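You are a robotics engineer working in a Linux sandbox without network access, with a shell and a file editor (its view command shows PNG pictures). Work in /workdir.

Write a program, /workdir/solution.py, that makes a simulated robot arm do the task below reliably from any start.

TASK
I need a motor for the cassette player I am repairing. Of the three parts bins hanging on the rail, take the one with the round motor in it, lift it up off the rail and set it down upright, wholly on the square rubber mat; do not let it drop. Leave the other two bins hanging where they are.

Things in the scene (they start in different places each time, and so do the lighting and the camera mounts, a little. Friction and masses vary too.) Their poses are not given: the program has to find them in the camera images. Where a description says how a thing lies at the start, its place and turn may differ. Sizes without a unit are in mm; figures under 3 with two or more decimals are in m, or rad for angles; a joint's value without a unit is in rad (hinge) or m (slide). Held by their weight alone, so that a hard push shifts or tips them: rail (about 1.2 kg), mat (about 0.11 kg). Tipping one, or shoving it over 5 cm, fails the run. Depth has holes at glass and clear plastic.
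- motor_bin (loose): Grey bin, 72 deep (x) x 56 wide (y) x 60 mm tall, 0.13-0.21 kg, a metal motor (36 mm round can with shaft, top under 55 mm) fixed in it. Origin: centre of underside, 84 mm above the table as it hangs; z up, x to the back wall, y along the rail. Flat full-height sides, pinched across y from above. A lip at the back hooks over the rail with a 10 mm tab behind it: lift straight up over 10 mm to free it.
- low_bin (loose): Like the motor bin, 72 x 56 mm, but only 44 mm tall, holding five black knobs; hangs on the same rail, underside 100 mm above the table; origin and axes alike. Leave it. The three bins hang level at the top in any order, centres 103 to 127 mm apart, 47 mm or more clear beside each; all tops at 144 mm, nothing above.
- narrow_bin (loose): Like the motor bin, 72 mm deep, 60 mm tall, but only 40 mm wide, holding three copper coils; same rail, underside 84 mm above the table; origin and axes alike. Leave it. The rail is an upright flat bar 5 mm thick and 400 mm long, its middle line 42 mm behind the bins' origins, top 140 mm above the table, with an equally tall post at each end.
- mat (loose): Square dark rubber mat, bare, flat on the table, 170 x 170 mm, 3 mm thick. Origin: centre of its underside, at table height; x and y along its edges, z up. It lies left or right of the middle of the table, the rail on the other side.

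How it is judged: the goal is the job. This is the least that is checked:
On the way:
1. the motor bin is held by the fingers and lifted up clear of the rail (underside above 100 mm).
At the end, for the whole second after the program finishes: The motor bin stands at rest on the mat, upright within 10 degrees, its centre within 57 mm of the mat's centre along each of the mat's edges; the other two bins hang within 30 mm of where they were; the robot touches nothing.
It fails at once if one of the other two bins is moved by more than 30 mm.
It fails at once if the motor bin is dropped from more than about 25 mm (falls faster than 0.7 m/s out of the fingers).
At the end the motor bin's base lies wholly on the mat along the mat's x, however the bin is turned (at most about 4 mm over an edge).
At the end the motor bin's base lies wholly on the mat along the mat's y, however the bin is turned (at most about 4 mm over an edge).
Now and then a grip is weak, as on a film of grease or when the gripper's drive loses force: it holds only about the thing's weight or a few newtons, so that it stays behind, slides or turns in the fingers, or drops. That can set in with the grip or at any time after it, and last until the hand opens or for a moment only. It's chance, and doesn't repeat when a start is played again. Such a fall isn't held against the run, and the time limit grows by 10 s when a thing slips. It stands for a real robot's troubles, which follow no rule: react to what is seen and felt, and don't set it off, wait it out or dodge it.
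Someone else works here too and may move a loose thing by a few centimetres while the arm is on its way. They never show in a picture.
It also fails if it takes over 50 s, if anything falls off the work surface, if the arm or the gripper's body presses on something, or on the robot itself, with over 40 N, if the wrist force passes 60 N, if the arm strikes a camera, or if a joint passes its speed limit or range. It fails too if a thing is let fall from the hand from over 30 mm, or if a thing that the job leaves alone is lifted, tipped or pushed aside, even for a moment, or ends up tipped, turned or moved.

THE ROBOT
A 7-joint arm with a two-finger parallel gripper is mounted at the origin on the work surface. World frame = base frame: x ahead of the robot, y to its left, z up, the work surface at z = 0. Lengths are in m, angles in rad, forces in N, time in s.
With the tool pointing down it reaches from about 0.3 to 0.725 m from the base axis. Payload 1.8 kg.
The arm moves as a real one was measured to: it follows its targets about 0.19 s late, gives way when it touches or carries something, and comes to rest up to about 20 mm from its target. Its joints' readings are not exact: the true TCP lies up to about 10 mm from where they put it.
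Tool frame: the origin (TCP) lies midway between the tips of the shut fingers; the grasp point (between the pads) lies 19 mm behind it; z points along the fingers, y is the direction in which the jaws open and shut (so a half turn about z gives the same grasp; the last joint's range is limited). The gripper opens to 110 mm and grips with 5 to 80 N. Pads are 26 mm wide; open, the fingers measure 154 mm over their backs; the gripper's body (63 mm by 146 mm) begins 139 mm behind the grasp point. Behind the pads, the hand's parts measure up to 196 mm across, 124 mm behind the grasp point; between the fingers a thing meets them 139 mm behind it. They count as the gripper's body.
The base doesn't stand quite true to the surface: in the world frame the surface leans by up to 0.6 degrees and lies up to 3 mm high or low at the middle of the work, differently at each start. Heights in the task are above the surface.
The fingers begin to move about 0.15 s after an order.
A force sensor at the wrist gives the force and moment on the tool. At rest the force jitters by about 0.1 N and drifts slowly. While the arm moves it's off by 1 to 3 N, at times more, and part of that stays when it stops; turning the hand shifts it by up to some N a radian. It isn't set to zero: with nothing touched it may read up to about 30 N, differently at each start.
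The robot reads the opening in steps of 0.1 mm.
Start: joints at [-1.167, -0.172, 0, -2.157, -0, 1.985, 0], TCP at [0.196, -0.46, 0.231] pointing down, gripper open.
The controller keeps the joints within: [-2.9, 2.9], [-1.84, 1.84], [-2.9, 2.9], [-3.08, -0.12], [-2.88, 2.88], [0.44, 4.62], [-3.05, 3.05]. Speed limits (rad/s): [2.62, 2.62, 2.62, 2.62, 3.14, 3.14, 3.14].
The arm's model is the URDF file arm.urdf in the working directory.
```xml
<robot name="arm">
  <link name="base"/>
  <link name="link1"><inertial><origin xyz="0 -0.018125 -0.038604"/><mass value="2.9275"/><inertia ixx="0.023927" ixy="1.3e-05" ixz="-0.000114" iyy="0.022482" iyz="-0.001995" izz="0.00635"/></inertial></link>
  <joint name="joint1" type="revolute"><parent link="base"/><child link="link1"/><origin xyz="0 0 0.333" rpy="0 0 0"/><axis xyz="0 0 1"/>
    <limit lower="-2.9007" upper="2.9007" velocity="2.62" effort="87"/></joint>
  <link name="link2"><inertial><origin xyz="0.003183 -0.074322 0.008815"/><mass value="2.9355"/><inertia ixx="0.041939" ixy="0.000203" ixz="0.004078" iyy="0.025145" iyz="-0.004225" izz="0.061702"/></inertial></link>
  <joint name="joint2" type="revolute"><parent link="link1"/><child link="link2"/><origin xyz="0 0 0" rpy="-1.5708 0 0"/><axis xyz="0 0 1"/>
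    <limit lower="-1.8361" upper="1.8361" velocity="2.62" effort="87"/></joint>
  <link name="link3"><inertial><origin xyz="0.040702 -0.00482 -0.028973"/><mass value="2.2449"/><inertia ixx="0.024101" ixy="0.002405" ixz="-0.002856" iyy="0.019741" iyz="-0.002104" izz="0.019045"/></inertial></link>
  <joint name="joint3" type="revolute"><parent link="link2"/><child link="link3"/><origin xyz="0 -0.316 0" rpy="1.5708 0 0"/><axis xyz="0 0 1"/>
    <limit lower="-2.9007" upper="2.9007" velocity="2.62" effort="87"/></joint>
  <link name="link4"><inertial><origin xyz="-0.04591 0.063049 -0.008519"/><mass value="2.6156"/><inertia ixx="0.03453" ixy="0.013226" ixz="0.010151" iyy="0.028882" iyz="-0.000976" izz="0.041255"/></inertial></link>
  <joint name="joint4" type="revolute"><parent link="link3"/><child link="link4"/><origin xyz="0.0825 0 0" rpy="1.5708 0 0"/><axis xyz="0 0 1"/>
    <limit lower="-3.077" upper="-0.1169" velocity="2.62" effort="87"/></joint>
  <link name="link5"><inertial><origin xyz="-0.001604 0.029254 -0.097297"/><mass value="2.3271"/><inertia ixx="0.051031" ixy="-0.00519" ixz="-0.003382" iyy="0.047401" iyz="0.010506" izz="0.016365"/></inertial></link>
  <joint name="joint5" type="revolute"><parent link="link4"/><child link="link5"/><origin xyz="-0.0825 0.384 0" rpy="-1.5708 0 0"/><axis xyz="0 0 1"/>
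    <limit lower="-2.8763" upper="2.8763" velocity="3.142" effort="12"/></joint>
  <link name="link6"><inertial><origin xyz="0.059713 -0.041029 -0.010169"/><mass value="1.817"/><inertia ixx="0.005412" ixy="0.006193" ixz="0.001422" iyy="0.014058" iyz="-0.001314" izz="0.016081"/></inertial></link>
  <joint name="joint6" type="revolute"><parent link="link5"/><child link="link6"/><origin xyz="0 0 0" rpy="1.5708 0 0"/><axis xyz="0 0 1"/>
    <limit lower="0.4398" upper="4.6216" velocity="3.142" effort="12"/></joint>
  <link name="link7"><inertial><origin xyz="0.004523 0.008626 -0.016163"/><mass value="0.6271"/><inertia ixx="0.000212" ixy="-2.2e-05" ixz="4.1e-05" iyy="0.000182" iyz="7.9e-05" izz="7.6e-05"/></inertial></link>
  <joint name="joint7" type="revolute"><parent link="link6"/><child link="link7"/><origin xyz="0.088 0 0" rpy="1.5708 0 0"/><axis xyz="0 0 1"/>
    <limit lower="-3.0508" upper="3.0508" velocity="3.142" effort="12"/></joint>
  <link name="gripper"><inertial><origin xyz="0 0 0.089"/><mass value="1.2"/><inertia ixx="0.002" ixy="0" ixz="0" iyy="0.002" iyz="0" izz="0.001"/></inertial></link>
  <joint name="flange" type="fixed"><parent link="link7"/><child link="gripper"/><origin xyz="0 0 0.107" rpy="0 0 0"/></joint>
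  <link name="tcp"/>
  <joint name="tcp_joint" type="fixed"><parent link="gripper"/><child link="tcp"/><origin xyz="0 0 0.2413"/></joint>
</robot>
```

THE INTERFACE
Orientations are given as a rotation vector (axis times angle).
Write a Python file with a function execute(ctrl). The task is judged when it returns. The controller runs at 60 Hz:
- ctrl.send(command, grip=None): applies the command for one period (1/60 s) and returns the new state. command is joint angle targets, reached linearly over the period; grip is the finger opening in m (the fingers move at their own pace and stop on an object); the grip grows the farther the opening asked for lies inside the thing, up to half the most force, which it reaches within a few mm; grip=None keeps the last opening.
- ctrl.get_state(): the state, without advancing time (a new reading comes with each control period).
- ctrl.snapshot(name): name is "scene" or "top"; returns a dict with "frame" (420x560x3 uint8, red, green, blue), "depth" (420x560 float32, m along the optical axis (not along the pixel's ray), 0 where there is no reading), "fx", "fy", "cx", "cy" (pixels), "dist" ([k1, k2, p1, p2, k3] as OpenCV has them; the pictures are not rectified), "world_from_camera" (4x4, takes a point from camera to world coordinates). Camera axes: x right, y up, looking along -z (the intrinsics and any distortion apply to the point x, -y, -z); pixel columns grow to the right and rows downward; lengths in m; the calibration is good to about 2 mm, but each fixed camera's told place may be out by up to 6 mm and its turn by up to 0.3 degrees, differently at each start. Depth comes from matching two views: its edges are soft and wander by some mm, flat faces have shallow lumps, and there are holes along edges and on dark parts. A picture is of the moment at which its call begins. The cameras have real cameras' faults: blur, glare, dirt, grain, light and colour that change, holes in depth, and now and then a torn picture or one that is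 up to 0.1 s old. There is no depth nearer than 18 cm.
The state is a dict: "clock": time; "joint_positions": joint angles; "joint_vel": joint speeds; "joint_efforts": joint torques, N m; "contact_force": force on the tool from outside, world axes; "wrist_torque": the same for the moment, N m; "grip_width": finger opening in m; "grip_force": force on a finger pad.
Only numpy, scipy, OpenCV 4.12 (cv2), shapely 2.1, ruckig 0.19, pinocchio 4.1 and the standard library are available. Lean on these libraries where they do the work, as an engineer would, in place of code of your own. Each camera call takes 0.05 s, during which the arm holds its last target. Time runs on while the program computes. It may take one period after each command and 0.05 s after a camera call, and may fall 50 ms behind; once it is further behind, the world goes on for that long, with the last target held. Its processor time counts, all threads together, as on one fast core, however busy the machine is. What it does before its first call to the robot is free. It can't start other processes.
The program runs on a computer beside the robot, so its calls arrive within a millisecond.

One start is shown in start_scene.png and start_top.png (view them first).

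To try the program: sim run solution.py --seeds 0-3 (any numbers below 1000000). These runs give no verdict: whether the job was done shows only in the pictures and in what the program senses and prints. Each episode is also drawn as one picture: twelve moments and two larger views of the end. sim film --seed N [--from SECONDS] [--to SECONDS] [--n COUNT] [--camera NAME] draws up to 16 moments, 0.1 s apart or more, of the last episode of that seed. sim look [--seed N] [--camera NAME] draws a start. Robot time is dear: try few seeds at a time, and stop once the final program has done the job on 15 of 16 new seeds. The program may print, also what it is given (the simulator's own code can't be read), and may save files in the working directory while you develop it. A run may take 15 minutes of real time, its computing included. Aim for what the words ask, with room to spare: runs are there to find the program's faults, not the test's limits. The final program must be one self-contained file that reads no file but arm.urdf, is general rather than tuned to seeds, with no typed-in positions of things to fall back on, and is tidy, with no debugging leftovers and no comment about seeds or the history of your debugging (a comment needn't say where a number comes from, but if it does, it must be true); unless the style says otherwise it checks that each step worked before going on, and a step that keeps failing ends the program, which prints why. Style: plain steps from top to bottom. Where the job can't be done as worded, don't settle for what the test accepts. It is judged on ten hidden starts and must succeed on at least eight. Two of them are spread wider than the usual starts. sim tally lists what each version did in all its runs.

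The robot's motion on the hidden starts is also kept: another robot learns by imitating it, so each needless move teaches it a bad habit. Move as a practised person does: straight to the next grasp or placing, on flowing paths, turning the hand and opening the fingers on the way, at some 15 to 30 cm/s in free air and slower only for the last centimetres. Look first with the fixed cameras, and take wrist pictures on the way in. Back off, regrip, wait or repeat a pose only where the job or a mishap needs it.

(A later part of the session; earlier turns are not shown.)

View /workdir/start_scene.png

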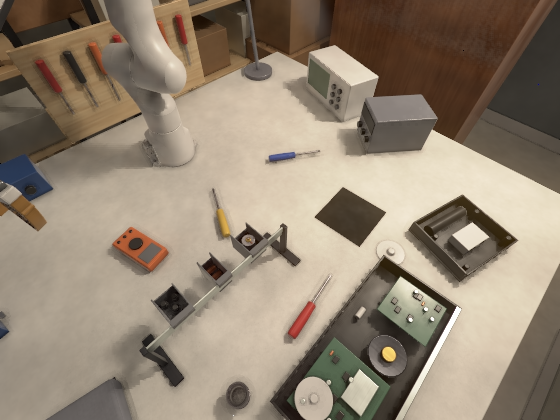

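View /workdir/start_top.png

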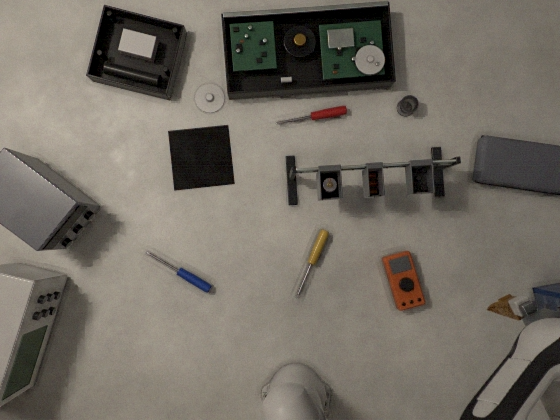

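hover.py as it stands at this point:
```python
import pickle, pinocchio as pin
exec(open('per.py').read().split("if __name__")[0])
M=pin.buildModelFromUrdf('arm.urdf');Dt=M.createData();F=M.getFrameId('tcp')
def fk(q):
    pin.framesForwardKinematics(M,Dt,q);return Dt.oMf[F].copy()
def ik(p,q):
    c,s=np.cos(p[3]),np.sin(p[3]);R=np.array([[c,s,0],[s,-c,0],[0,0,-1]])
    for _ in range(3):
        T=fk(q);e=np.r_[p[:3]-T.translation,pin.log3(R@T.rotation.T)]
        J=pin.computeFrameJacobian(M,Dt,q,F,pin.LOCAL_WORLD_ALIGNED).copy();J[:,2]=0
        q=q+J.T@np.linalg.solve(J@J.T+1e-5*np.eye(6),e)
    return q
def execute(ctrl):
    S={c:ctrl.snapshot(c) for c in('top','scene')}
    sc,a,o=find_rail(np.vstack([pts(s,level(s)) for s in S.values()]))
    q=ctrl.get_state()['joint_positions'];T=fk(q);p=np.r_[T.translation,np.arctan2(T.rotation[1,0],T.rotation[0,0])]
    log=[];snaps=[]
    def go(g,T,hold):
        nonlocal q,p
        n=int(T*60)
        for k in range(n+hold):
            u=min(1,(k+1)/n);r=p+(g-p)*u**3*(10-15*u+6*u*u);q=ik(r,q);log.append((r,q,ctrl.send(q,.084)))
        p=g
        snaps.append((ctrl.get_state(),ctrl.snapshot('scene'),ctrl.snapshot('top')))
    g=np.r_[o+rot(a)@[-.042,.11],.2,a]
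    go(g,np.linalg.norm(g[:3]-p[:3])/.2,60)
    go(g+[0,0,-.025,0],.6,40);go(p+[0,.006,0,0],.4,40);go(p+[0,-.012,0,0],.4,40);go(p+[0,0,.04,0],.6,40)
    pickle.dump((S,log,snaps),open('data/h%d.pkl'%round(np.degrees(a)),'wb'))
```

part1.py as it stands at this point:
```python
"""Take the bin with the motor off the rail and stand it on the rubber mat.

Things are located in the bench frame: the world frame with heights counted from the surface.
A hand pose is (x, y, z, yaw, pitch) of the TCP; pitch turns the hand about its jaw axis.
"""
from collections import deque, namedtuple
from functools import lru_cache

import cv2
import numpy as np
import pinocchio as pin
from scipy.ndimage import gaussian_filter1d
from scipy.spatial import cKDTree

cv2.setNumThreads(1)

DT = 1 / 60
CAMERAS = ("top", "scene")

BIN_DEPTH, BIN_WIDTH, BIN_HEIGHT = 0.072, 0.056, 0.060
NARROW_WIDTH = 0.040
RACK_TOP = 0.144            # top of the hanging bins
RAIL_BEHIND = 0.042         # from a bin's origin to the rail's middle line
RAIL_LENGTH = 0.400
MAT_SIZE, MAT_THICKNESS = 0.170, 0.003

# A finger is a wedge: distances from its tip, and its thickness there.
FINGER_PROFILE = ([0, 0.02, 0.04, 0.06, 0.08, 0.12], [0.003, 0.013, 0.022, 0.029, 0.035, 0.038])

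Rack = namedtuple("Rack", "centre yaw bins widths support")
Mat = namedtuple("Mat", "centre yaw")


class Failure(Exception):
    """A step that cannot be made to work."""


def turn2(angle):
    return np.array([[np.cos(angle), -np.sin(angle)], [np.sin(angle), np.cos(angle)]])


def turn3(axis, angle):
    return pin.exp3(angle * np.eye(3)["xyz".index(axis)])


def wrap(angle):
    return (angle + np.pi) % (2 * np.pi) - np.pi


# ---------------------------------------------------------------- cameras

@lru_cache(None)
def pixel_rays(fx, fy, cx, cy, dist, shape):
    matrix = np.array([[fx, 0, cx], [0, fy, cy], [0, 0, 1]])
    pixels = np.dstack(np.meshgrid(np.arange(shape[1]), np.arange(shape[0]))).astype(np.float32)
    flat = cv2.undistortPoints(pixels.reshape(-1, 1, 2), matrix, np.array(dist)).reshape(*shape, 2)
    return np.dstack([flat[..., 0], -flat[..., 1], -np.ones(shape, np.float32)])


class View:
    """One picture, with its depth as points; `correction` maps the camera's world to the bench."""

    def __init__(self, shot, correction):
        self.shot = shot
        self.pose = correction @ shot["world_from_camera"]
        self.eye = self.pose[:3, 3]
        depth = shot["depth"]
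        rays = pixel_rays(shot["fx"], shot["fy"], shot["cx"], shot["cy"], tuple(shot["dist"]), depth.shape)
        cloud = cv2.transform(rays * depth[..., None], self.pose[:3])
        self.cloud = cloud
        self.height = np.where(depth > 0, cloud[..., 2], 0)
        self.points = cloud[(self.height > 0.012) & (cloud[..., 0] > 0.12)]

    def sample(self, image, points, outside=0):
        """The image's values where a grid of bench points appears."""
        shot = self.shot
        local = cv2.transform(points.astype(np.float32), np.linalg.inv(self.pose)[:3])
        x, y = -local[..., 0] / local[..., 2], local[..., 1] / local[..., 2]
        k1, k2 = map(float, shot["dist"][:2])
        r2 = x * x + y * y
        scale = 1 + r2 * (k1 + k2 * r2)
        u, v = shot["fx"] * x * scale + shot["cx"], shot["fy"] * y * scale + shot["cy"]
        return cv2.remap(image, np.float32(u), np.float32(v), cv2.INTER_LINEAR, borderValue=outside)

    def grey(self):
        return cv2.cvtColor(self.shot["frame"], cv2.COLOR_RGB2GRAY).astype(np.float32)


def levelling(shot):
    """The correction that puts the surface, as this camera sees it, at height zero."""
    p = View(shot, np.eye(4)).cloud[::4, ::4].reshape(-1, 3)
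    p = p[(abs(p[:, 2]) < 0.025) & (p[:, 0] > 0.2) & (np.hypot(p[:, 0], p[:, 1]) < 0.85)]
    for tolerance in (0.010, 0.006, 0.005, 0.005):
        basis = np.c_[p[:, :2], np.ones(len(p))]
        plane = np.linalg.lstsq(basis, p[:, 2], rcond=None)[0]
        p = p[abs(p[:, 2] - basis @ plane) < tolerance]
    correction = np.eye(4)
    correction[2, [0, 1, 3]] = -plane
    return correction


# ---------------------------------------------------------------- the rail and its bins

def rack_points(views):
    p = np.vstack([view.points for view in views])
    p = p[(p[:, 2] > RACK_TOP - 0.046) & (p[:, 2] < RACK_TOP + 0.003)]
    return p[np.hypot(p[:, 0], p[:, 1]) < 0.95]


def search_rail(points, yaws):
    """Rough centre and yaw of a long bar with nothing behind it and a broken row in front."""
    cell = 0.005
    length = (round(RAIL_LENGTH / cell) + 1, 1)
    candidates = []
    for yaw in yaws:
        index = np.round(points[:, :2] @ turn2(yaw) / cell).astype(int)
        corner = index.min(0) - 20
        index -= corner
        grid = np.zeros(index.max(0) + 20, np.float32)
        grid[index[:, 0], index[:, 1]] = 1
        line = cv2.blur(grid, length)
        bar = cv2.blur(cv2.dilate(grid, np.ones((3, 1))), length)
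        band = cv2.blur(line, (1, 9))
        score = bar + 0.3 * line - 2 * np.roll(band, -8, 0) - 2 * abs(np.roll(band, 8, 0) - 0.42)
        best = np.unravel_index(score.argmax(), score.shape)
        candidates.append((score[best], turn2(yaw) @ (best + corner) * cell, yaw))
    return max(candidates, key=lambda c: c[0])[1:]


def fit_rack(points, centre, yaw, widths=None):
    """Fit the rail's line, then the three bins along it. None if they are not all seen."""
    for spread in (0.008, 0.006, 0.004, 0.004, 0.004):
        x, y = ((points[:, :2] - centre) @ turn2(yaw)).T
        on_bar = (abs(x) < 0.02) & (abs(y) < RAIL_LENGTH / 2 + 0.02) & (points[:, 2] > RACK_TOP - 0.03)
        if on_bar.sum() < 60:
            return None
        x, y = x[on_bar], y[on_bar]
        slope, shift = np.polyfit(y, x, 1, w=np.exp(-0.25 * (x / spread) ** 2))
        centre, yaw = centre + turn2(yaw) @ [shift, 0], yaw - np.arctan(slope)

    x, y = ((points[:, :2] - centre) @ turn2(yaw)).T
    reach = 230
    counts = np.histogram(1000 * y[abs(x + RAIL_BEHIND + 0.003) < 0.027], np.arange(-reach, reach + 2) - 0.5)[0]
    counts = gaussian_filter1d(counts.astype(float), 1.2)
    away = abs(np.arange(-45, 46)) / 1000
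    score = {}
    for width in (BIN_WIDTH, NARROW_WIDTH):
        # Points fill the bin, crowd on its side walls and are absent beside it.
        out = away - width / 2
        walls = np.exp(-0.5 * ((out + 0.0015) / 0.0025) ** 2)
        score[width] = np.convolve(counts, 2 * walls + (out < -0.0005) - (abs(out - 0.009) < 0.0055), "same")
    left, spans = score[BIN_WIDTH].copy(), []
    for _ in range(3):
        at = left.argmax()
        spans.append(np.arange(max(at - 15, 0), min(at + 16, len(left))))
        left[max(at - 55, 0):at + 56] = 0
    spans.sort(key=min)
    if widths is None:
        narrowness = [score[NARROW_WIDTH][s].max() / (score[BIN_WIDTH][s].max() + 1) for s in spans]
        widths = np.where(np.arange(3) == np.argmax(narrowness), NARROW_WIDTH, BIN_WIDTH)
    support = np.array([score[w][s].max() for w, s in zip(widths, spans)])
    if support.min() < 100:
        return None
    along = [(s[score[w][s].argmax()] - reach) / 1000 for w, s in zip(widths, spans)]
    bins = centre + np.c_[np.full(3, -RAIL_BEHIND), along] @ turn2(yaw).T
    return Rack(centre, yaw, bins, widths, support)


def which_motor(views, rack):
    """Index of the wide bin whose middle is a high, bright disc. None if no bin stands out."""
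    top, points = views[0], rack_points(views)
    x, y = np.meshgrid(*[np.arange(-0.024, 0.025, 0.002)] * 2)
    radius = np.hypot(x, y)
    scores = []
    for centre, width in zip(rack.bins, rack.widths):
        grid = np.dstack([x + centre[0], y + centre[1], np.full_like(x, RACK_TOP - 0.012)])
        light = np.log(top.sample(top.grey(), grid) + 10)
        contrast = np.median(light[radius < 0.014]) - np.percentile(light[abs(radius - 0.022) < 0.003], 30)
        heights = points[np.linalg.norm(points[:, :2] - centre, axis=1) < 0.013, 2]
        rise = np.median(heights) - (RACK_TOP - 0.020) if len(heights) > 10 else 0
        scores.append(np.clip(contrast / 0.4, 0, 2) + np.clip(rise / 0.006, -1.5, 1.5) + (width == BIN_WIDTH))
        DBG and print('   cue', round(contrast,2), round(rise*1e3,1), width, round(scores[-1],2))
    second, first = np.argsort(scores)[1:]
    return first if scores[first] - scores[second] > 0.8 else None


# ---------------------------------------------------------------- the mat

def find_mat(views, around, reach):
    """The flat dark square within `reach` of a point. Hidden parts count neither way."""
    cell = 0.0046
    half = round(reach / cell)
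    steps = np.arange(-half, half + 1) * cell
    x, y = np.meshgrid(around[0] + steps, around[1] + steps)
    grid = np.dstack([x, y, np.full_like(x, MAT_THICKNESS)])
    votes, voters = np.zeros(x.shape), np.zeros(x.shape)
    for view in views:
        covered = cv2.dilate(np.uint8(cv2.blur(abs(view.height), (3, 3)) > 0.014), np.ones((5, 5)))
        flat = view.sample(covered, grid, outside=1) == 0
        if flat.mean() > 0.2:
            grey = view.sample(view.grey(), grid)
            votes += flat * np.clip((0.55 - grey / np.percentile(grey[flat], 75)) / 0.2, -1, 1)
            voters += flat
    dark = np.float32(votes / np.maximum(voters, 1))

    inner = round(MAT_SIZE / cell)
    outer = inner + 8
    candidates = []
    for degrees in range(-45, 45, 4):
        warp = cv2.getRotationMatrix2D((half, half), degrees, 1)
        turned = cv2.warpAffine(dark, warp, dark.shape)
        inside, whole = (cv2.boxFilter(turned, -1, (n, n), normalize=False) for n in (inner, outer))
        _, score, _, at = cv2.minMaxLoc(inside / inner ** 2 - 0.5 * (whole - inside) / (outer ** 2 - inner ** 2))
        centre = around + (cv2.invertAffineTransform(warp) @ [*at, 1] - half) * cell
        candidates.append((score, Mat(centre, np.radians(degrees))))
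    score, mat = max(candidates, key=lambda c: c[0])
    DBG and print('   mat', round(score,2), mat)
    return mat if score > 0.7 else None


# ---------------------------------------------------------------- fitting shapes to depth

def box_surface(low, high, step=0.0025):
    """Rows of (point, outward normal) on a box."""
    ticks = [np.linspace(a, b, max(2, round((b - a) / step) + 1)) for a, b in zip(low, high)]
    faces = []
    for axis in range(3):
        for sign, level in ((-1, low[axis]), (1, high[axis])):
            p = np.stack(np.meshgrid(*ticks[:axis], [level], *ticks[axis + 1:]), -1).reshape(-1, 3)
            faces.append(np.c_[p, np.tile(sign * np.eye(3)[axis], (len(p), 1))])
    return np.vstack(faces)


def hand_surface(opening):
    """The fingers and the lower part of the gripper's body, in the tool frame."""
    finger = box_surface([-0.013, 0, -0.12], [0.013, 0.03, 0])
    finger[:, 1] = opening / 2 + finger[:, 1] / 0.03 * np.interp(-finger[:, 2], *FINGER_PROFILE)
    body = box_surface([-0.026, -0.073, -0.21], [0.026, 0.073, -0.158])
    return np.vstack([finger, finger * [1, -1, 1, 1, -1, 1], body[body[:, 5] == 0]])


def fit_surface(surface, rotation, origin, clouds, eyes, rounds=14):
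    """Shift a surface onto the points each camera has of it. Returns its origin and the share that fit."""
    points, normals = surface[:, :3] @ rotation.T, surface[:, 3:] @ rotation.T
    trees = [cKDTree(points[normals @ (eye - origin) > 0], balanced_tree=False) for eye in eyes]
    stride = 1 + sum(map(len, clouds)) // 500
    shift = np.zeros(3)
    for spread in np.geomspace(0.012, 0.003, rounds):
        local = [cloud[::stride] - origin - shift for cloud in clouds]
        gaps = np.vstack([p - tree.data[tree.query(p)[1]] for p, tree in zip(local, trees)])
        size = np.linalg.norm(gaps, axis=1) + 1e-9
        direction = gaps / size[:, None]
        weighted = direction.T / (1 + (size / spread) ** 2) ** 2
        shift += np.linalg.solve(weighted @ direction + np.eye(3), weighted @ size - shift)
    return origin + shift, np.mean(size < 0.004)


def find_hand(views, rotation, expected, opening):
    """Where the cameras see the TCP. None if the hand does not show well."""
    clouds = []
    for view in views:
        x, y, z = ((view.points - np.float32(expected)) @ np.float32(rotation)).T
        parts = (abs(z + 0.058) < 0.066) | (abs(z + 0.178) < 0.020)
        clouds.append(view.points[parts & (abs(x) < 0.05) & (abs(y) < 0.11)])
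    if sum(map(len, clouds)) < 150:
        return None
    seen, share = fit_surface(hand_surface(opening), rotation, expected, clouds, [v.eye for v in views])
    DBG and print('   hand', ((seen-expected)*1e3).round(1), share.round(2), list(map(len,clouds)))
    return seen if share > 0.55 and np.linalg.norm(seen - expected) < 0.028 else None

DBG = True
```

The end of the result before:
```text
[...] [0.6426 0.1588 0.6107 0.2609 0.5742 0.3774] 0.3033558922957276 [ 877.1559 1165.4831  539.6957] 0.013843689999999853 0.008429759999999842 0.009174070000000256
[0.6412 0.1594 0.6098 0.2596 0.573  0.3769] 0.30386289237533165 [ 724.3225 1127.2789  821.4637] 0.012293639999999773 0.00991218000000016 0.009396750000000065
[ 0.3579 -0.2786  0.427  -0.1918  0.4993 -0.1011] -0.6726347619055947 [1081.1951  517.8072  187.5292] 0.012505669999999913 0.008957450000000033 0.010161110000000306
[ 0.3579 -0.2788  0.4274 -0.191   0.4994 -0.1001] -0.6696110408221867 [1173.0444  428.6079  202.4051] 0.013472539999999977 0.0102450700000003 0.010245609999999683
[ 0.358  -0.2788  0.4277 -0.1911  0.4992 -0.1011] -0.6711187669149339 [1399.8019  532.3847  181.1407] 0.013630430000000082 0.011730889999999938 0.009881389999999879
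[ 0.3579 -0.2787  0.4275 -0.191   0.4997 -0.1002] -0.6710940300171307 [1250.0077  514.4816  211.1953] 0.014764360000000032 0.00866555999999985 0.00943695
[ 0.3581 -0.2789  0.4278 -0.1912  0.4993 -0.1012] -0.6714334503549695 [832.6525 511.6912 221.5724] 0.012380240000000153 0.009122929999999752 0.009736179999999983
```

```bash
cd /workdir; sed -i 's/support.min() < 100/support.min() < 50/; /^DBG = True/d; s/^from scipy.spatial import cKDTree/&\nfrom shapely import LineString, Point/' part1.py
cat > part2.py <<'E'

# ---------------------------------------------------------------- the arm

class Arm:
    """Follows a sum of smooth, overlapping moves, making up for joint friction and sag."""

    DELAY_TICKS, LAG = 4, 0.12
    JOINT_STIFFNESS = np.diag([40, 30, 50, 25, 35, 25, 10])
    FLANGE_STIFFNESS = np.diag([400, 400, 400, 15, 15, 15])
    FRICTION = np.array([0.7, 0.9, 0.0, 0.9, 0.5, 0.65, 0.45])
    GAIN, INTEGRAL_GAIN = 0.9, 4.0

    def __init__(self, ctrl):
        self.model = pin.buildModelFromUrdf("arm.urdf")
        self.data = self.model.createData()
        self.ctrl = ctrl
        self.state = ctrl.get_state()
        self.opening = None
        self.offset = np.zeros(3)       # the TCP in the bench frame, less where the joints put it
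        self.integrating = True
        self.integral, self.sliding, self.drag = np.zeros((3, 7))
        self.forces = deque([self.state["contact_force"]] * 15, 15)
        self.time = 0.0
        self.q = self.expected = self.state["joint_positions"]
        self.sent = deque([self.q] * (self.DELAY_TICKS + 1), self.DELAY_TICKS + 1)
        position, rotation = self.tcp()
        self.goal = np.r_[position, np.arctan2(rotation[1, 0], rotation[0, 0]), 0]
        self.moves = []

    def forward(self, q):
        pin.framesForwardKinematics(self.model, self.data, q)
        frame = self.data.oMf[self.model.getFrameId("tcp")]
        return frame.translation.copy(), frame.rotation.copy()

    def jacobian(self, q, frame="tcp"):
        frame = self.model.getFrameId(frame)
        return pin.computeFrameJacobian(self.model, self.data, q, frame, pin.LOCAL_WORLD_ALIGNED).copy()

    def inverse(self, pose, q, rounds=3):
        """Joint angles for a pose, with the third joint left still."""
        wanted = hand_rotation(*pose[3:])
        for _ in range(rounds):
            position, rotation = self.forward(q)
            error = np.r_[pose[:3] - position, pin.log3(wanted @ rotation.T)]
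            jac = self.jacobian(q) * (np.arange(7) != 2)
            q = q + jac.T @ np.linalg.solve(jac @ jac.T + 1e-4 * np.eye(6), error)
            q = np.clip(q, self.model.lowerPositionLimit + 0.08, self.model.upperPositionLimit - 0.08)
        return q

    def tcp(self):
        """Measured position, in the bench frame, and rotation."""
        position, rotation = self.forward(self.state["joint_positions"])
        return position + self.offset, rotation

    def velocity(self):
        return self.jacobian(self.state["joint_positions"])[:3] @ self.state["joint_vel"]

    def force(self, ticks=3):
        return np.mean(list(self.forces)[-ticks:], axis=0)

    def planned(self, ahead=0.0):
        """The pose along the path, as the joints measure it."""
        pose = self.goal.copy()
        for start, span, ramp, change in self.moves:
            t = self.time + ahead - start
            pose -= change * (1 - (ramped(t, ramp) - ramped(t - span, ramp)) / span)
        return pose

    def move(self, speed, after=0.0, ramp=0.4, xy=None, z=None, yaw=None, pitch=None):
        """Add a move of the given coordinates to the path. Returns the time until it ends."""
        goal = self.goal.copy()
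        for index, value in ((slice(2), xy), (2, z), (3, yaw), (4, pitch)):
            if value is not None:
                goal[index] = value - np.r_[self.offset, 0, 0][index]
        change, self.goal = goal - self.goal, goal
        span = max(np.linalg.norm(change[:3]) / speed, np.linalg.norm(change[3:]) / TURN_SPEED, ramp / 2)
        self.moves.append((self.time + after, span, ramp, change))
        return after + span + ramp

    def remaining(self):
        return max([start + span + ramp - self.time for start, span, ramp, _ in self.moves] + [0])

    def halt(self):
        """Drop the rest of the path and stay where the hand is about to be."""
        self.goal, self.moves = self.planned(), []
        position = self.tcp()[0] + self.velocity() * (self.LAG + self.DELAY_TICKS * DT)
        self.move(TRAVEL_SPEED, ramp=0.1, xy=position[:2], z=position[2])

    def step(self):
        self.time += DT
        q = self.inverse(self.planned(), self.q)
        change = (q - self.q) / max(1, abs(q - self.q).max() / (1.8 * DT))
        self.q = self.q + change
        self.sliding = np.clip(self.sliding + change / 0.001, -1, 1)
        self.drag += 0.3 * (self.FRICTION * self.sliding - self.drag)
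        jac = self.jacobian(self.q, "gripper")
        lead = np.linalg.solve(self.JOINT_STIFFNESS + jac.T @ self.FLANGE_STIFFNESS @ jac, self.drag)
        error = self.expected - self.state["joint_positions"]
        if self.integrating:
            self.integral = np.clip(self.integral + self.INTEGRAL_GAIN * DT * error, -0.06, 0.06)
        command = self.q + lead + self.GAIN * error + self.integral
        command = np.clip(command, self.model.lowerPositionLimit + 0.03, self.model.upperPositionLimit - 0.03)
        self.update(self.ctrl.send(command, self.opening))

    def update(self, state):
        """Take a new reading, and advance the model of where the lagging arm should be by now."""
        for _ in range(round((state["clock"] - self.state["clock"]) / DT)):
            self.sent.append(self.q)
            self.expected = self.expected + (self.sent[0] - self.expected) * DT / (self.LAG + DT)
        self.state = state
        self.forces.append(state["contact_force"])

    def run(self, seconds, until=lambda: False):
        """Follow the path for a time. True if `until` came true first."""
        for _ in range(round(seconds / DT)):
            self.step()
            if until():
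                return True
        return False


def ramped(t, ramp):
    """Distance covered by time t at unit speed, the speed rising smoothly over `ramp`."""
    if t >= ramp:
        return t - ramp / 2
    return (t - ramp / np.pi * np.sin(np.pi * t / ramp)) / 2 if t > 0 else 0.0


def hand_rotation(yaw, pitch):
    return turn3("z", yaw) @ turn3("y", pitch) @ np.diag([1.0, -1.0, -1.0])

E
cat > part3.py <<'E'

# ---------------------------------------------------------------- the steps

class Bench:
    """What is known of the cameras and of the things on the bench."""

    def __init__(self, ctrl):
        self.ctrl = ctrl
        self.corrections = self.rack = self.motor = self.mat = self.clutter = None

    def look(self):
        return [View(self.ctrl.snapshot(name), fix) for name, fix in zip(CAMERAS, self.corrections)]

    def surface(self, xy):
        """World height of the surface."""
        return -np.mean([fix[2, [0, 1, 3]] @ [*xy, 1] for fix in self.corrections])


def survey(bench):
    """Find the rail, the motor bin and the mat, and bring the two cameras to agree on the bins."""
    for _ in range(5):
        shots = [bench.ctrl.snapshot(name) for name in CAMERAS]
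        bench.corrections = [levelling(shot) for shot in shots]
        views = [View(*pair) for pair in zip(shots, bench.corrections)]
        rough = search_rail(rack_points(views), np.radians(np.arange(-90, 91, 3)))
        racks = [fit_rack(rack_points([view]), *rough) for view in views]
        if all(racks):
            apart = np.median(racks[0].bins - racks[1].bins, axis=0)
            if np.linalg.norm(apart) > 0.03:
                problem = "the two cameras disagree on where the bins are"
                continue
            bench.corrections[0][:2, 3] -= apart / 2
            bench.corrections[1][:2, 3] += apart / 2
            views = [View(*pair) for pair in zip(shots, bench.corrections)]
        bench.rack = fit_rack(rack_points(views), *rough)
        if bench.rack is None:
            problem = "no rail with three bins is seen"
            continue
        bench.motor = which_motor(views, bench.rack)
        if bench.motor is None:
            problem = "the motor cannot be made out in any one bin"
            continue
        bench.mat = find_mat(views, views[0].eye[:2], 0.65)
        if bench.mat is None:
            problem = "the mat is not seen"
            continue
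        bench.clutter = np.vstack([view.points for view in views])
        return
    raise Failure(problem)


def grasp_on_rail(bench):
    """Finger opening that shares the room between the motor bin and its neighbours evenly."""
    rack = bench.rack
    gaps = np.linalg.norm(rack.bins - rack.bins[bench.motor], axis=1) - (rack.widths + BIN_WIDTH) / 2
    room = np.delete(gaps, bench.motor).min() - np.interp(GRASP_DEPTH, *FINGER_PROFILE)
    return BIN_WIDTH + np.clip(room, 0.012, 0.036)


def reach_over_rail(arm, bench):
    """Bring the fingers over the motor bin, checking there in one look where both really are."""
    arm.offset[2] = -bench.surface(bench.rack.bins[bench.motor])
    for _ in range(6):
        arm.opening = grasp_on_rail(bench)
        aim = bench.rack.bins[bench.motor]
        arrival = arm.move(TRAVEL_SPEED, ramp=0.5, xy=aim, yaw=bench.rack.yaw, pitch=0)
        arm.move(0.07, after=max(arrival - 0.85, 0), z=RACK_TOP + 0.040)
        arm.run(arrival)

        views, readings = [], []
        for name, fix in zip(CAMERAS, bench.corrections):
            arm.update(arm.ctrl.get_state())
            readings.append(arm.tcp())
            views.append(View(arm.ctrl.snapshot(name), fix))
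        position, rotation = readings[-1]
        hand = find_hand(views, rotation, position, arm.state["grip_width"])
        points = rack_points(views)
        points = points[np.linalg.norm(points[:, :2] - bench.rack.centre, axis=1) < 0.3]
        rack = fit_rack(points, *search_rail(points, bench.rack.yaw + np.radians(np.arange(-15, 16, 3))), bench.rack.widths)
        DBG and print('   relook', rack and ((rack.bins-bench.rack.bins)@turn2(rack.yaw)*1e3).round(1).tolist(), rack and np.degrees(rack.yaw-bench.rack.yaw).round(1), rack and rack.support.round())
        if hand is None or rack is None:
            continue
        arm.offset += hand - position
        bench.rack = rack
        if np.linalg.norm(rack.bins[bench.motor] - aim) < 0.008:
            return
    raise Failure("the fingers could not be lined up with the motor bin")


def grip_on_rail(arm, bench):
    """Lower the fingers on either side of the bin and close them."""
    arm.move(0.06, ramp=0.25, xy=bench.rack.bins[bench.motor], yaw=bench.rack.yaw)
    lower_and_grip(arm, arm.move(0.10, ramp=0.35, z=RACK_TOP - GRASP_DEPTH), BIN_WIDTH)


def lower_and_grip(arm, seconds, width):
    free = arm.force(15)
    if arm.run(seconds, until=lambda: np.linalg.norm(arm.force() - free) > BUMP_FORCE):
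        raise Mishap("the fingers met something on the way down")
    arm.opening = width - 0.016
    arm.run(1.5, until=lambda: arm.state["grip_force"] > 2)
    arm.integrating = False
    firm = arm.run(0.6, until=lambda: arm.state["grip_force"] > FIRM_GRIP)
    arm.run(0.05)
    arm.integrating = True
    DBG and print('   grip', arm.state['clock'], arm.state['grip_width'], arm.state['grip_force'], (arm.force()-free).round(1))
    if not firm or abs(arm.state["grip_width"] - width) > 0.008:
        raise Mishap("the grip did not take")


def carry(arm, seconds, until=lambda: False):
    """Follow the path with the bin in hand; the fingers closing means that it is gone."""
    def lost():
        return arm.state["grip_width"] < arm.opening + 0.006
    done = arm.run(seconds, lambda: lost() or until())
    if lost():
        raise Mishap("the bin slipped out of the fingers")
    return done


def lift_off_rail(arm):
    """Lift straight up, gently until the tab is free of the rail."""
    hanging = arm.force()
    unhooked = arm.move(0.05, ramp=0.3, z=RACK_TOP - GRASP_DEPTH + 0.018)
    arm.move(0.20, after=unhooked - 0.3, z=CARRY_HEIGHT)
    carry(arm, arm.remaining() - 0.4, until=lambda: np.linalg.norm(arm.force() - hanging) > SNAG_FORCE)
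    if np.linalg.norm(arm.force() - hanging) > SNAG_FORCE:
        raise Mishap("the bin caught on the rail")


def rack_outline(rack):
    ends = rack.centre + np.array([[-0.035, -0.175], [-0.035, 0.175]]) @ turn2(rack.yaw).T
    return LineString(ends).buffer(0.045, cap_style="square")


def carry_to_mat(arm, bench, rest_height):
    """Cross to the mat, sinking once past the rail, and look on arrival whether the mat has moved."""
    arm.offset[2] -= bench.surface(bench.mat.centre) - bench.surface(arm.tcp()[0][:2])
    arrival = arm.move(TRAVEL_SPEED, ramp=0.5, xy=bench.mat.centre)
    rack = rack_outline(bench.rack)
    past = max([0] + [t for t in np.arange(0, arrival, 0.05) if rack.distance(Point(arm.planned(t)[:2])) < 0.085])
    drop = arm.goal[2] + arm.offset[2] - rest_height - 0.040
    arm.move(min(0.2, abs(drop) / max(arrival - past - 0.2, 0.1)), after=past, z=rest_height + 0.040)
    carry(arm, arrival - 0.25)
    mat = find_mat(bench.look(), bench.mat.centre, 0.2)
    if mat and np.linalg.norm(mat.centre - bench.mat.centre) > 0.012:
        bench.mat = mat
        arm.move(0.15, xy=mat.centre)
    carry(arm, arm.remaining() - 0.4)


def set_down(arm, rest_height):
    """Lower until the mat bears the bin, let go and draw the fingers up clear."""
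    arm.move(0.05, z=rest_height - 0.014)
    carry(arm, 0.3)
    held = arm.force(15)[2]
    t = carry(arm, arm.remaining() + 0.3, until=lambda: arm.force()[2] - held > 3 and arm.velocity()[2] > -0.015)
    DBG and print('   touch', t, arm.state['clock'], round((arm.tcp()[0][2]-rest_height)*1e3,1))
    arm.halt()
    arm.integrating = False
    width = arm.state["grip_width"]
    arm.opening = width + 0.030
    arm.run(1.0, until=lambda: arm.state["grip_width"] > width + 0.008)
    arm.integrating = True
    arm.run(arm.move(0.2, z=BIN_HEIGHT + 0.07))


def execute(ctrl):
    arm, bench = Arm(ctrl), Bench(ctrl)
    try:
        survey(bench)
        reach_over_rail(arm, bench)
        grip_on_rail(arm, bench)
        lift_off_rail(arm)
        h = MAT_THICKNESS + BIN_HEIGHT - GRASP_DEPTH
        carry_to_mat(arm, bench, h)
        set_down(arm, h)
        bench.look()
    except (Failure, Mishap) as e:
        print(e); arm.halt(); arm.run(1); bench.look()
E
python3 - <<'E'
s=open('part1.py').read()
s=s.replace('''Rack = namedtuple''','''GRASP_DEPTH = 0.038         # finger tips below the bin's top
CARRY_HEIGHT = 0.220        # of the TCP: clears the other bins even if the bin slides to the tips
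TRAVEL_SPEED, TURN_SPEED = 0.26, 1.0
FIRM_GRIP, BUMP_FORCE, SNAG_FORCE = 20.0, 7.0, 10.0

Rack = namedtuple''').replace('''def turn2''','''class Mishap(Exception):
    """Something went wrong that another attempt may put right."""


def turn2''',1)
open('part1.py','w').write(s)
E
cat > tail.py <<'E'

DBG = True
_ex = execute
def execute(ctrl):
    import pickle
    log=[];shots=[]
    class W:
        get_state=staticmethod(ctrl.get_state)
        def send(self,q,g=None):
            s=ctrl.send(q,g);log.append((q,g,s,A[0].expected));return s
        def snapshot(self,n):
            st=ctrl.get_state();s=ctrl.snapshot(n);shots.append((n,st,s));return s
    A=[];i=Arm.__init__
    def init(self,c): i(self,c);A.append(self)
    Arm.__init__=init
    try:_ex(W())
    finally:
        n='data/r%d.pkl'%int(abs(shots[0][2]['world_from_camera'][0][3])*1e7);pickle.dump((log,shots),open(n,'wb'));print(n)
E
cat part1.py part2.py part3.py tail.py > dev.py; sim run dev.py --seeds 0-2
```

```text
seed 0: ran (12.68 s, 0.1 s of it while the program computed)
  peaks (forces smoothed over 0.04 s; joint_speed as a share of its limit): {'wrist_N': 13.4, 'joint_speed': 0.28}
  printed:
       cue -0.01 -16.2 0.056 -0.5
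       cue -0.18 -17.6 0.04 -1.5
       cue 1.31 4.6 0.056 3.76
       mat 1.39 Mat(centre=array([ 0.61837336, -0.21674644]), yaw=np.float64(0.19198621771937624))
       hand [-3.7  3.   0.5] 0.79 [178, 1455]
       relook [[-0.7, -0.5], [-0.5, -0.5], [-0.2, 0.5]] -0.1 [839. 808. 473.]
       grip 5.6 0.05423 39.98219812710886 [-1.4 -1.1  1.2]
       mat 1.1 Mat(centre=array([ 0.61837336, -0.21674644]), yaw=np.float64(0.19198621771937624))
       touch True 10.1833 1.8
    data/r4073993.pkl
seed 1: ran (10.49 s, 0.09 s of it while the program computed)
  peaks (forces smoothed over 0.04 s; joint_speed as a share of its limit): {'wrist_N': 16.63, 'joint_speed': 0.28}
  printed:
       cue 0.29 -13.8 0.056 0.22
       cue -0.56 -19.1 0.04 -1.5
       cue 1.51 3.3 0.056 3.54
       mat 1.38 Mat(centre=array([0.61269464, 0.25233199]), yaw=np.float64(0.2617993877991494))
       hand [-5.7  5.4  0.7] 0.89 [20, 1576]
       relook [[-0.1, 0.0], [-0.2, 0.0], [-0.3, 0.0]] 0.0 [1426.  657.  725.]
       grip 4.0917 0.054450000000000005 39.89924078742066 [-2.8 -0.8  0.1]
       mat 1.16 Mat(centre=array([0.61419225, 0.2479826 ]), yaw=np.float64(0.33161255787892263))
       touch True 7.9583 -2.3
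    data/r3999789.pkl
seed 2: ran (11.68 s, 0.1 s of it while the program computed)
  peaks (forces smoothed over 0.04 s; joint_speed as a share of its limit): {'wrist_N': 12.83, 'joint_speed': 0.31}; upsets: ['mat was moved 19 mm at 7.5 s']
  printed:
       cue -0.18 -23.2 0.04 -1.5
       cue 2.16 5.1 0.056 3.85
       cue 0.42 -16.5 0.056 0.56
       mat 1.39 Mat(centre=array([ 0.58530186, -0.26051578]), yaw=np.float64(-0.017453292519943295))
       hand [-3.5  4.2 -0.5] 0.79 [34, 1477]
       relook [[-0.1, -0.3], [0.1, -0.3], [0.2, -0.3]] -0.1 [359. 300. 344.]
       grip 4.85 0.05423 39.96064347289462 [-1.2 -0.3  0.8]
       mat 1.16 Mat(centre=array([ 0.59901948, -0.26535592]), yaw=np.float64(-0.017453292519943295))
       touch True 9.1667 3.1
    data/r3989165.pkl
seed 0 drawn, picture: /workdir/pics/film_13_0.png
seed 1 drawn, picture: /workdir/pics/film_13_1.png
seed 2 drawn, picture: /workdir/pics/film_13_2.png
3 run
```

View /workdir/pics/film_13_0.png

```bash
cd /workdir; cat > tr.py <<'E'
from hover import *
import sys
np.set_printoptions(precision=1,suppress=True,linewidth=170)
log,_=pickle.load(open(f'data/r{sys.argv[1]}.pkl','rb'));f0=log[0][2]['contact_force']
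for q,g,s,e in log[::int(sys.argv[4]) if len(sys.argv)>4 else 6]:
  if float(sys.argv[2])<=s['clock']<=float(sys.argv[3]):
    T=fk(s['joint_positions']);E=fk(e);v=pin.computeFrameJacobian(M,Dt,s['joint_positions'],F,pin.LOCAL_WORLD_ALIGNED)[:3]@s['joint_vel']
    print('%.2f'%s['clock'],T.translation*1e3,'v%3.0f'%(np.linalg.norm(v)*1e3),'err',(T.translation-E.translation)*1e3,np.degrees(pin.log3(T.rotation@E.rotation.T)),'F',s['contact_force']-f0,'%.1f %.0f'%(s['grip_width']*1e3,s['grip_force']))
E
python3 tr.py 3999789 1.8 11
```

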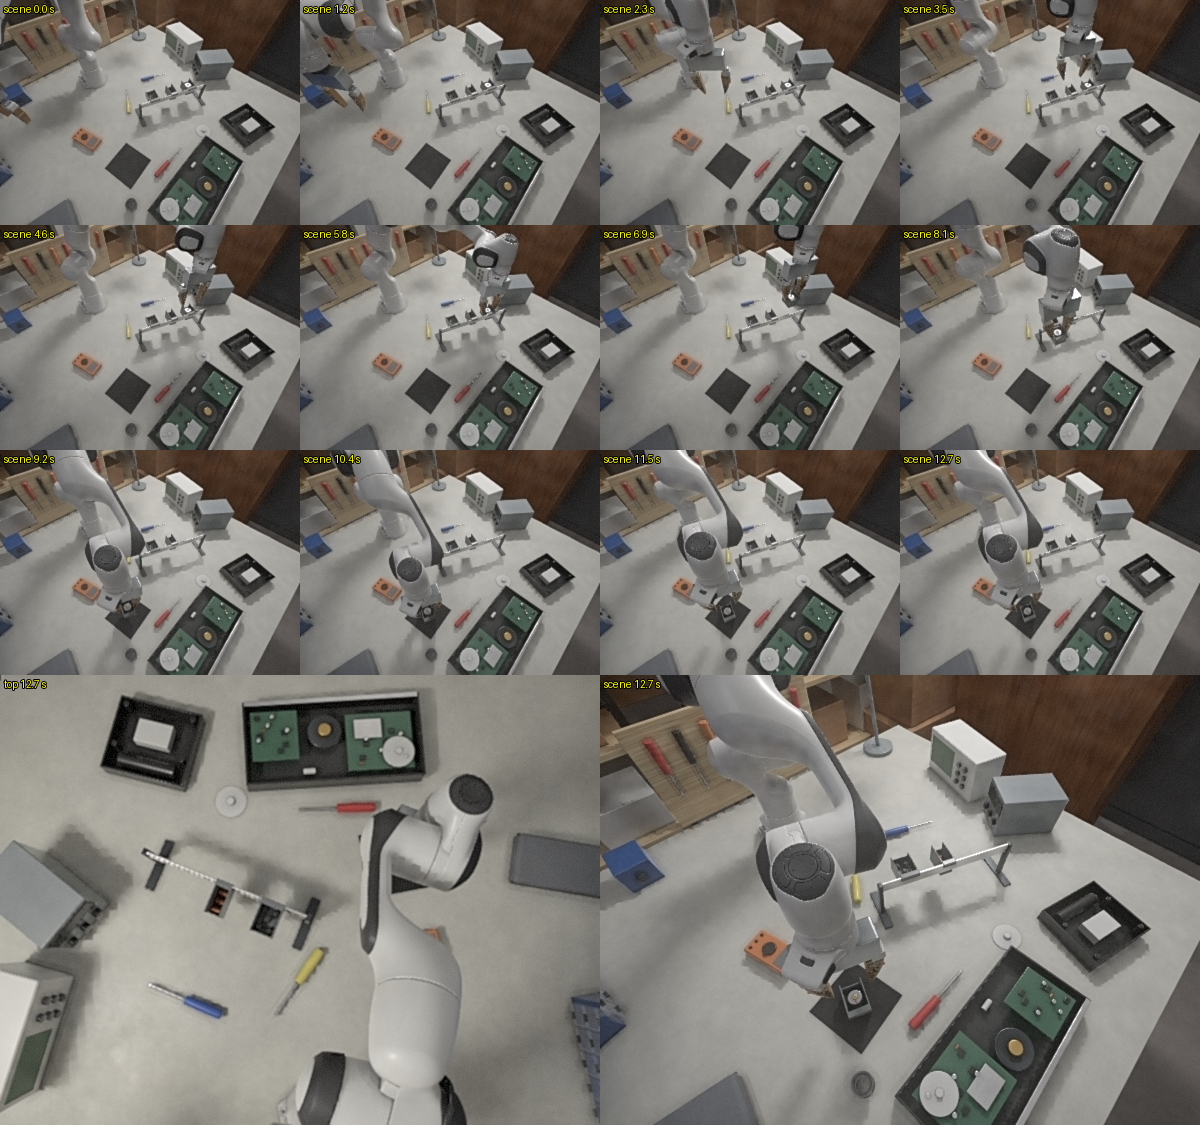

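```text
1.81 [ 368.6 -206.8  229. ] v249 err [-0.1  4.   0.1] [0.  0.  0.7] F [-0.6  2.3  1.5] 92.0 0
1.91 [ 383.9 -185.9  229.2] v269 err [0.5 3.6 0.7] [-0.2 -0.3  0.7] F [1.1 1.9 1.6] 92.0 0
2.01 [ 400.  -163.8  228.3] v273 err [1.9 4.3 1.6] [-0.2 -0.6  0.8] F [0.4 0.9 0. ] 92.0 0
2.11 [ 415.  -141.7  224.5] v266 err [2.2 5.  1.6] [-0.2 -0.5  0.8] F [-0.5  2.1  0.4] 92.0 0
2.21 [ 429.4 -121.   217.5] v258 err [ 2.1  4.6 -0. ] [-0.1 -0.3  0.8] F [ 1.9  3.8 -0.6] 92.0 0
2.31 [ 443.  -102.1  208.6] v236 err [ 2.5  4.1 -2.7] [-0.  -0.1  0.8] F [2.4 2.  1.3] 92.0 0
2.41 [454.1 -86.6 199.9] v180 err [ 3.2  4.1 -4.7] [0.  0.1 0.8] F [1.5 1.5 0.6] 92.0 0
2.51 [461.  -76.7 192.4] v101 err [ 3.3  3.6 -5.4] [0.  0.2 0.6] F [ 0.7  3.8 -0.1] 92.0 0
2.71 [463.6 -74.1 186.2] v  8 err [ 0.9 -1.9 -2.1] [0.1 0.3 0.1] F [0.3 1.  0.1] 92.0 0
2.81 [464.6 -74.4 185.7] v 15 err [ 1.1 -3.2  0.2] [ 0.   0.1 -0. ] F [0.3 1.6 0.6] 92.0 0
2.91 [465.9 -74.6 184.4] v 25 err [ 0.7 -2.7  2.2] [ 0.  -0.1 -0. ] F [-0.4  1.2  0.2] 92.0 0
3.01 [468.4 -75.  180.7] v 70 err [ 1.2 -1.5  4.1] [-0.  -0.3 -0. ] F [-0.3  1.7  1.3] 92.0 0
3.11 [469.8 -75.2 170.9] v128 err [ 1.3 -0.7  2. ] [-0.  -0.3  0. ] F [1.1 0.6 0.8] 92.0 0
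3.21 [468.7 -75.1 156.7] v148 err [-0.3 -0.1 -3.1] [ 0. -0.  0.] F [ 1.6  1.1 -1.9] 92.0 0
3.31 [467.5 -75.1 143.4] v115 err [-1.8  0.2 -6.9] [0.1 0.3 0. ] F [-0.1  2.3 -1. ] 92.0 0
3.41 [468.3 -75.4 134.3] v 73 err [-1.2 -0.1 -6.2] [0.1 0.3 0. ] F [ 1.   1.1 -0.2] 92.0 0
3.51 [470.1 -75.8 128.3] v 58 err [ 0.6 -0.5 -2.3] [ 0.  0. -0.] F [-0.2  1.5  0.5] 92.0 0
3.61 [470.8 -76.  121.9] v 75 err [ 1.3 -0.6  0.9] [-0.  -0.2 -0. ] F [ 0.8  1.5 -0.5] 92.0 0
3.71 [469.5 -75.8 113.4] v 92 err [ 0.  -0.3  0.2] [-0.  -0.1 -0. ] F [ 0.4  1.5 -0.2] 92.0 0
3.81 [467.7 -75.5 105.3] v 66 err [-1.8 -0.  -3.1] [ 0.   0.1 -0. ] F [ 0.4  1.4 -0.8] 92.0 0
3.91 [467.5 -75.4 101.4] v 17 err [-1.9 -0.  -4.8] [ 0.1  0.3 -0. ] F [-0.1  1.5 -0.7] 90.4 0
4.01 [468.5 -75.6 101.4] v 13 err [-0.9 -0.2 -3.7] [ 0.   0.2 -0. ] F [ 0.1  1.8 -0.2] 59.7 0
4.11 [468.8 -75.7 101.5] v  0 err [-0.6 -0.3 -3.1] [ 0.   0.1 -0. ] F [-1.3  1.8  0.3] 54.5 40
4.21 [468.8 -75.7 101.5] v  1 err [-0.6 -0.3 -2.9] [ 0.   0.1 -0. ] F [-1.4  1.7  0.3] 54.5 40
4.31 [468.8 -75.7 101.6] v  3 err [-0.6 -0.3 -2.9] [ 0.   0.1 -0. ] F [-0.5  1.2 -2. ] 54.5 40
4.41 [468.7 -75.7 103.1] v 32 err [-0.6 -0.3 -2.8] [ 0.   0.1 -0. ] F [-0.1  1.6 -2.3] 54.5 40
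4.51 [468.7 -75.7 108.2] v 64 err [-0.7 -0.3 -0.8] [ 0.1  0.3 -0. ] F [-0.3  1.5 -2. ] 54.5 40
4.61 [468.6 -75.7 115.1] v 70 err [-0.8 -0.3  1.9] [ 0.1  0.3 -0. ] F [-0.1  0.8 -1.2] 54.5 40
4.71 [468.4 -75.7 121.6] v 62 err [-1.  -0.3  3. ] [ 0.   0.2 -0. ] F [-0.1 -0.  -2.2] 54.5 40
4.81 [468.4 -75.6 128.3] v 78 err [-1.1 -0.2  1.4] [ 0.  0. -0.] F [-0.4  1.4 -2.2] 54.5 40
4.91 [468.5 -75.7 138.5] v134 err [-1.2 -0.2 -1. ] [ 0.   0.1 -0. ] F [-0.2  1.3 -3.6] 54.5 40
5.01 [469.8 -75.9 155.6] v207 err [ 0.  -0.4 -0.2] [ 0.   0.1 -0. ] F [-0.2  1.2 -2.2] 54.5 40
5.11 [471.2 -76.1 178.4] v243 err [ 1.2 -0.7  4.4] [ 0.  -0.1 -0. ] F [ 0.9  1.6 -1.9] 54.5 40
5.21 [471.8 -75.2 201.4] v210 err [ 0.9 -1.7 10.3] [-0.1 -0.4  0.1] F [ 0.6  1.1 -0.6] 54.5 40
5.31 [472.9 -70.1 217.4] v135 err [-0.6 -2.5 13.3] [-0.1 -0.7  0.1] F [-1.4 -0.2  1. ] 54.5 40
5.41 [477.2 -57.4 221.8] v182 err [-1.6 -1.2 10.2] [-0.1 -0.8  0. ] F [-1.3 -0.8 -1.2] 54.5 40
5.51 [483.4 -36.4 217.7] v259 err [-3.3  3.   2.5] [-0.  -0.3  0. ] F [-0.2  0.3 -0.8] 54.5 40
5.61 [492.8 -11.1 212.2] v285 err [-3.5  7.9 -4.7] [-0.   0.3  0.2] F [-0.1  2.6 -3.1] 54.5 40
5.71 [506.5  13.4 210.7] v277 err [-0.1 10.3 -7. ] [-0.   0.3  0.3] F [-0.6  1.8 -5. ] 54.5 40
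5.81 [521.1  34.6 214. ] v243 err [ 3.7  8.7 -4.1] [-0.  -0.1  0.2] F [ 0.2  1.5 -2.6] 54.5 40
5.91 [532.1  54.1 219. ] v223 err [3.9 4.9 0.6] [ 0.  -0.3  0.1] F [-0.5  2.3 -2. ] 54.5 40
6.01 [540.6  75.2 222. ] v243 err [1.5 2.6 3.6] [ 0.  -0.3 -0. ] F [-0.2  0.5  0. ] 54.5 40
6.11 [549.4  99.8 221.3] v280 err [-0.6  3.7  3.6] [ 0.1 -0.3  0. ] F [-0.3  2.7 -0.5] 54.5 40
6.21 [559.3 126.  215.6] v290 err [-1.6  6.2  2.2] [ 0.1 -0.2  0.1] F [-0.5  2.4  0.5] 54.5 40
6.31 [570.9 150.8 204. ] v308 err [-1.   7.3  0.5] [ 0.1 -0.1  0.1] F [ 0.3  1.9 -1.1] 54.5 40
6.41 [584.1 173.1 186.1] v323 err [ 1.2  6.  -2.6] [ 0.1 -0.1  0.1] F [1.3 3.1 0.9] 54.5 40
6.51 [595.7 193.7 164. ] v322 err [ 2.   3.4 -7.1] [ 0.   0.1 -0. ] F [ 1.1  0.5 -1.8] 54.5 40
6.71 [611.7 231.1 123.4] v207 err [  2.1   5.5 -12.6] [-0.1  0.4  0.1] F [-0.8  0.5 -1.3] 54.5 40
6.81 [615.7 240.7 112.5] v105 err [  2.6   6.7 -12.1] [-0.1  0.5  0.1] F [ 0.3  3.5 -3.8] 54.5 40
6.91 [619.8 243.3 105.9] v 78 err [ 3.9  2.7 -2.9] [-0.  0.  0.] F [-0.2  2.2 -1.4] 54.5 40
7.01 [622.6 241.8  96.3] v134 err [ 5.2 -2.3  4.5] [ 0.  -0.3 -0.1] F [0.2 1.3 0. ] 54.5 40
7.11 [621.4 240.7  79.3] v203 err [ 3.3 -5.   2.5] [-0.  -0.2 -0.2] F [0.1 2.9 0.1] 54.5 40
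7.21 [617.9 241.7  59.3] v191 err [-0.4 -4.8 -6.3] [-0.2  0.2 -0.1] F [-0.6  1.1 -4. ] 54.5 40
7.31 [616.2 244.6  45.3] v 97 err [ -2.2  -2.1 -12.3] [-0.3  0.5  0. ] F [-0.5  0.8 -3.7] 54.5 40
7.41 [617.1 247.3  41.7] v 26 err [-1.4  0.4 -9.6] [-0.2  0.3  0.1] F [-0.2  1.4 -2.8] 54.5 40
7.51 [619.5 248.1  43.6] v 29 err [ 1.   1.1 -2. ] [-0.1 -0.1  0. ] F [ 0.3  1.  -0.7] 54.5 40
7.61 [620.4 248.   44. ] v  6 err [2.  1.1 3.7] [-0.  -0.3  0. ] F [ 0.4  1.5 -1.4] 54.5 40
7.71 [619.7 247.7  41.7] v 44 err [1.2 0.7 6.5] [-0.1 -0.2  0. ] F [ 0.7  1.4 -0.3] 54.5 40
7.81 [618.7 247.3  35. ] v 89 err [0.3 0.3 4.9] [-0.1 -0.1  0. ] F [-0.2  2.   0.5] 54.5 40
7.91 [617.9 246.7  25.1] v104 err [-0.5 -0.3  0. ] [-0.1 -0.1 -0. ] F [-0.2  1.2 -0.8] 54.5 40
8.01 [618.8 246.4  21.6] v 19 err [ 0.4 -0.6  1.5] [-0.1 -0.1 -0.1] F [0.3 2.4 1.2] 54.3 40
8.11 [619.1 246.4  21.5] v  1 err [ 0.7 -0.5  4.5] [-0.1 -0.2 -0.1] F [-1.3  1.8  5. ] 54.3 40
8.21 [619.4 245.8  21.5] v 17 err [ 0.9 -0.6  2.3] [-0.1 -0.2 -0.1] F [ 0.2  2.3 -0.1] 76.6 0
8.31 [620.1 243.9  21.5] v 19 err [ 1.5 -2.1  0.8] [-0.1 -0.2 -0.3] F [0.  1.7 0.7] 83.4 0
8.41 [620.5 242.8  21.8] v 10 err [ 1.9 -3.1 -0.9] [-0.1 -0.1 -0.4] F [ 0.5  0.9 -0.2] 84.3 0
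8.51 [620.6 243.7  24.9] v 60 err [ 2.  -2.1 -3.4] [-0.1  0.  -0.2] F [ 0.5  1.1 -1.5] 84.4 0
8.61 [620.8 246.2  34.7] v142 err [ 2.1  0.4 -4.6] [-0.   0.1 -0.1] F [ 0.3  2.8 -3.1] 84.4 0
8.71 [621.2 247.7  53.4] v228 err [ 2.3  1.8 -1.6] [0.1 0.1 0. ] F [ 0.5  1.5 -2.3] 84.4 0
8.81 [621.  247.5  78.4] v264 err [2.1 1.6 5.5] [ 0.1 -0.1 -0. ] F [ 1.7  0.6 -0.5] 84.4 0
8.91 [619.5 246.8 103.5] v230 err [ 0.5  0.9 12.2] [ 0.2 -0.2 -0. ] F [-1.3  1.  -0.4] 84.4 0
9.01 [617.6 246.  121.7] v131 err [-1.4  0.1 14.5] [ 0.2 -0.3  0. ] F [-0.5  1.3  0.7] 84.4 0
```

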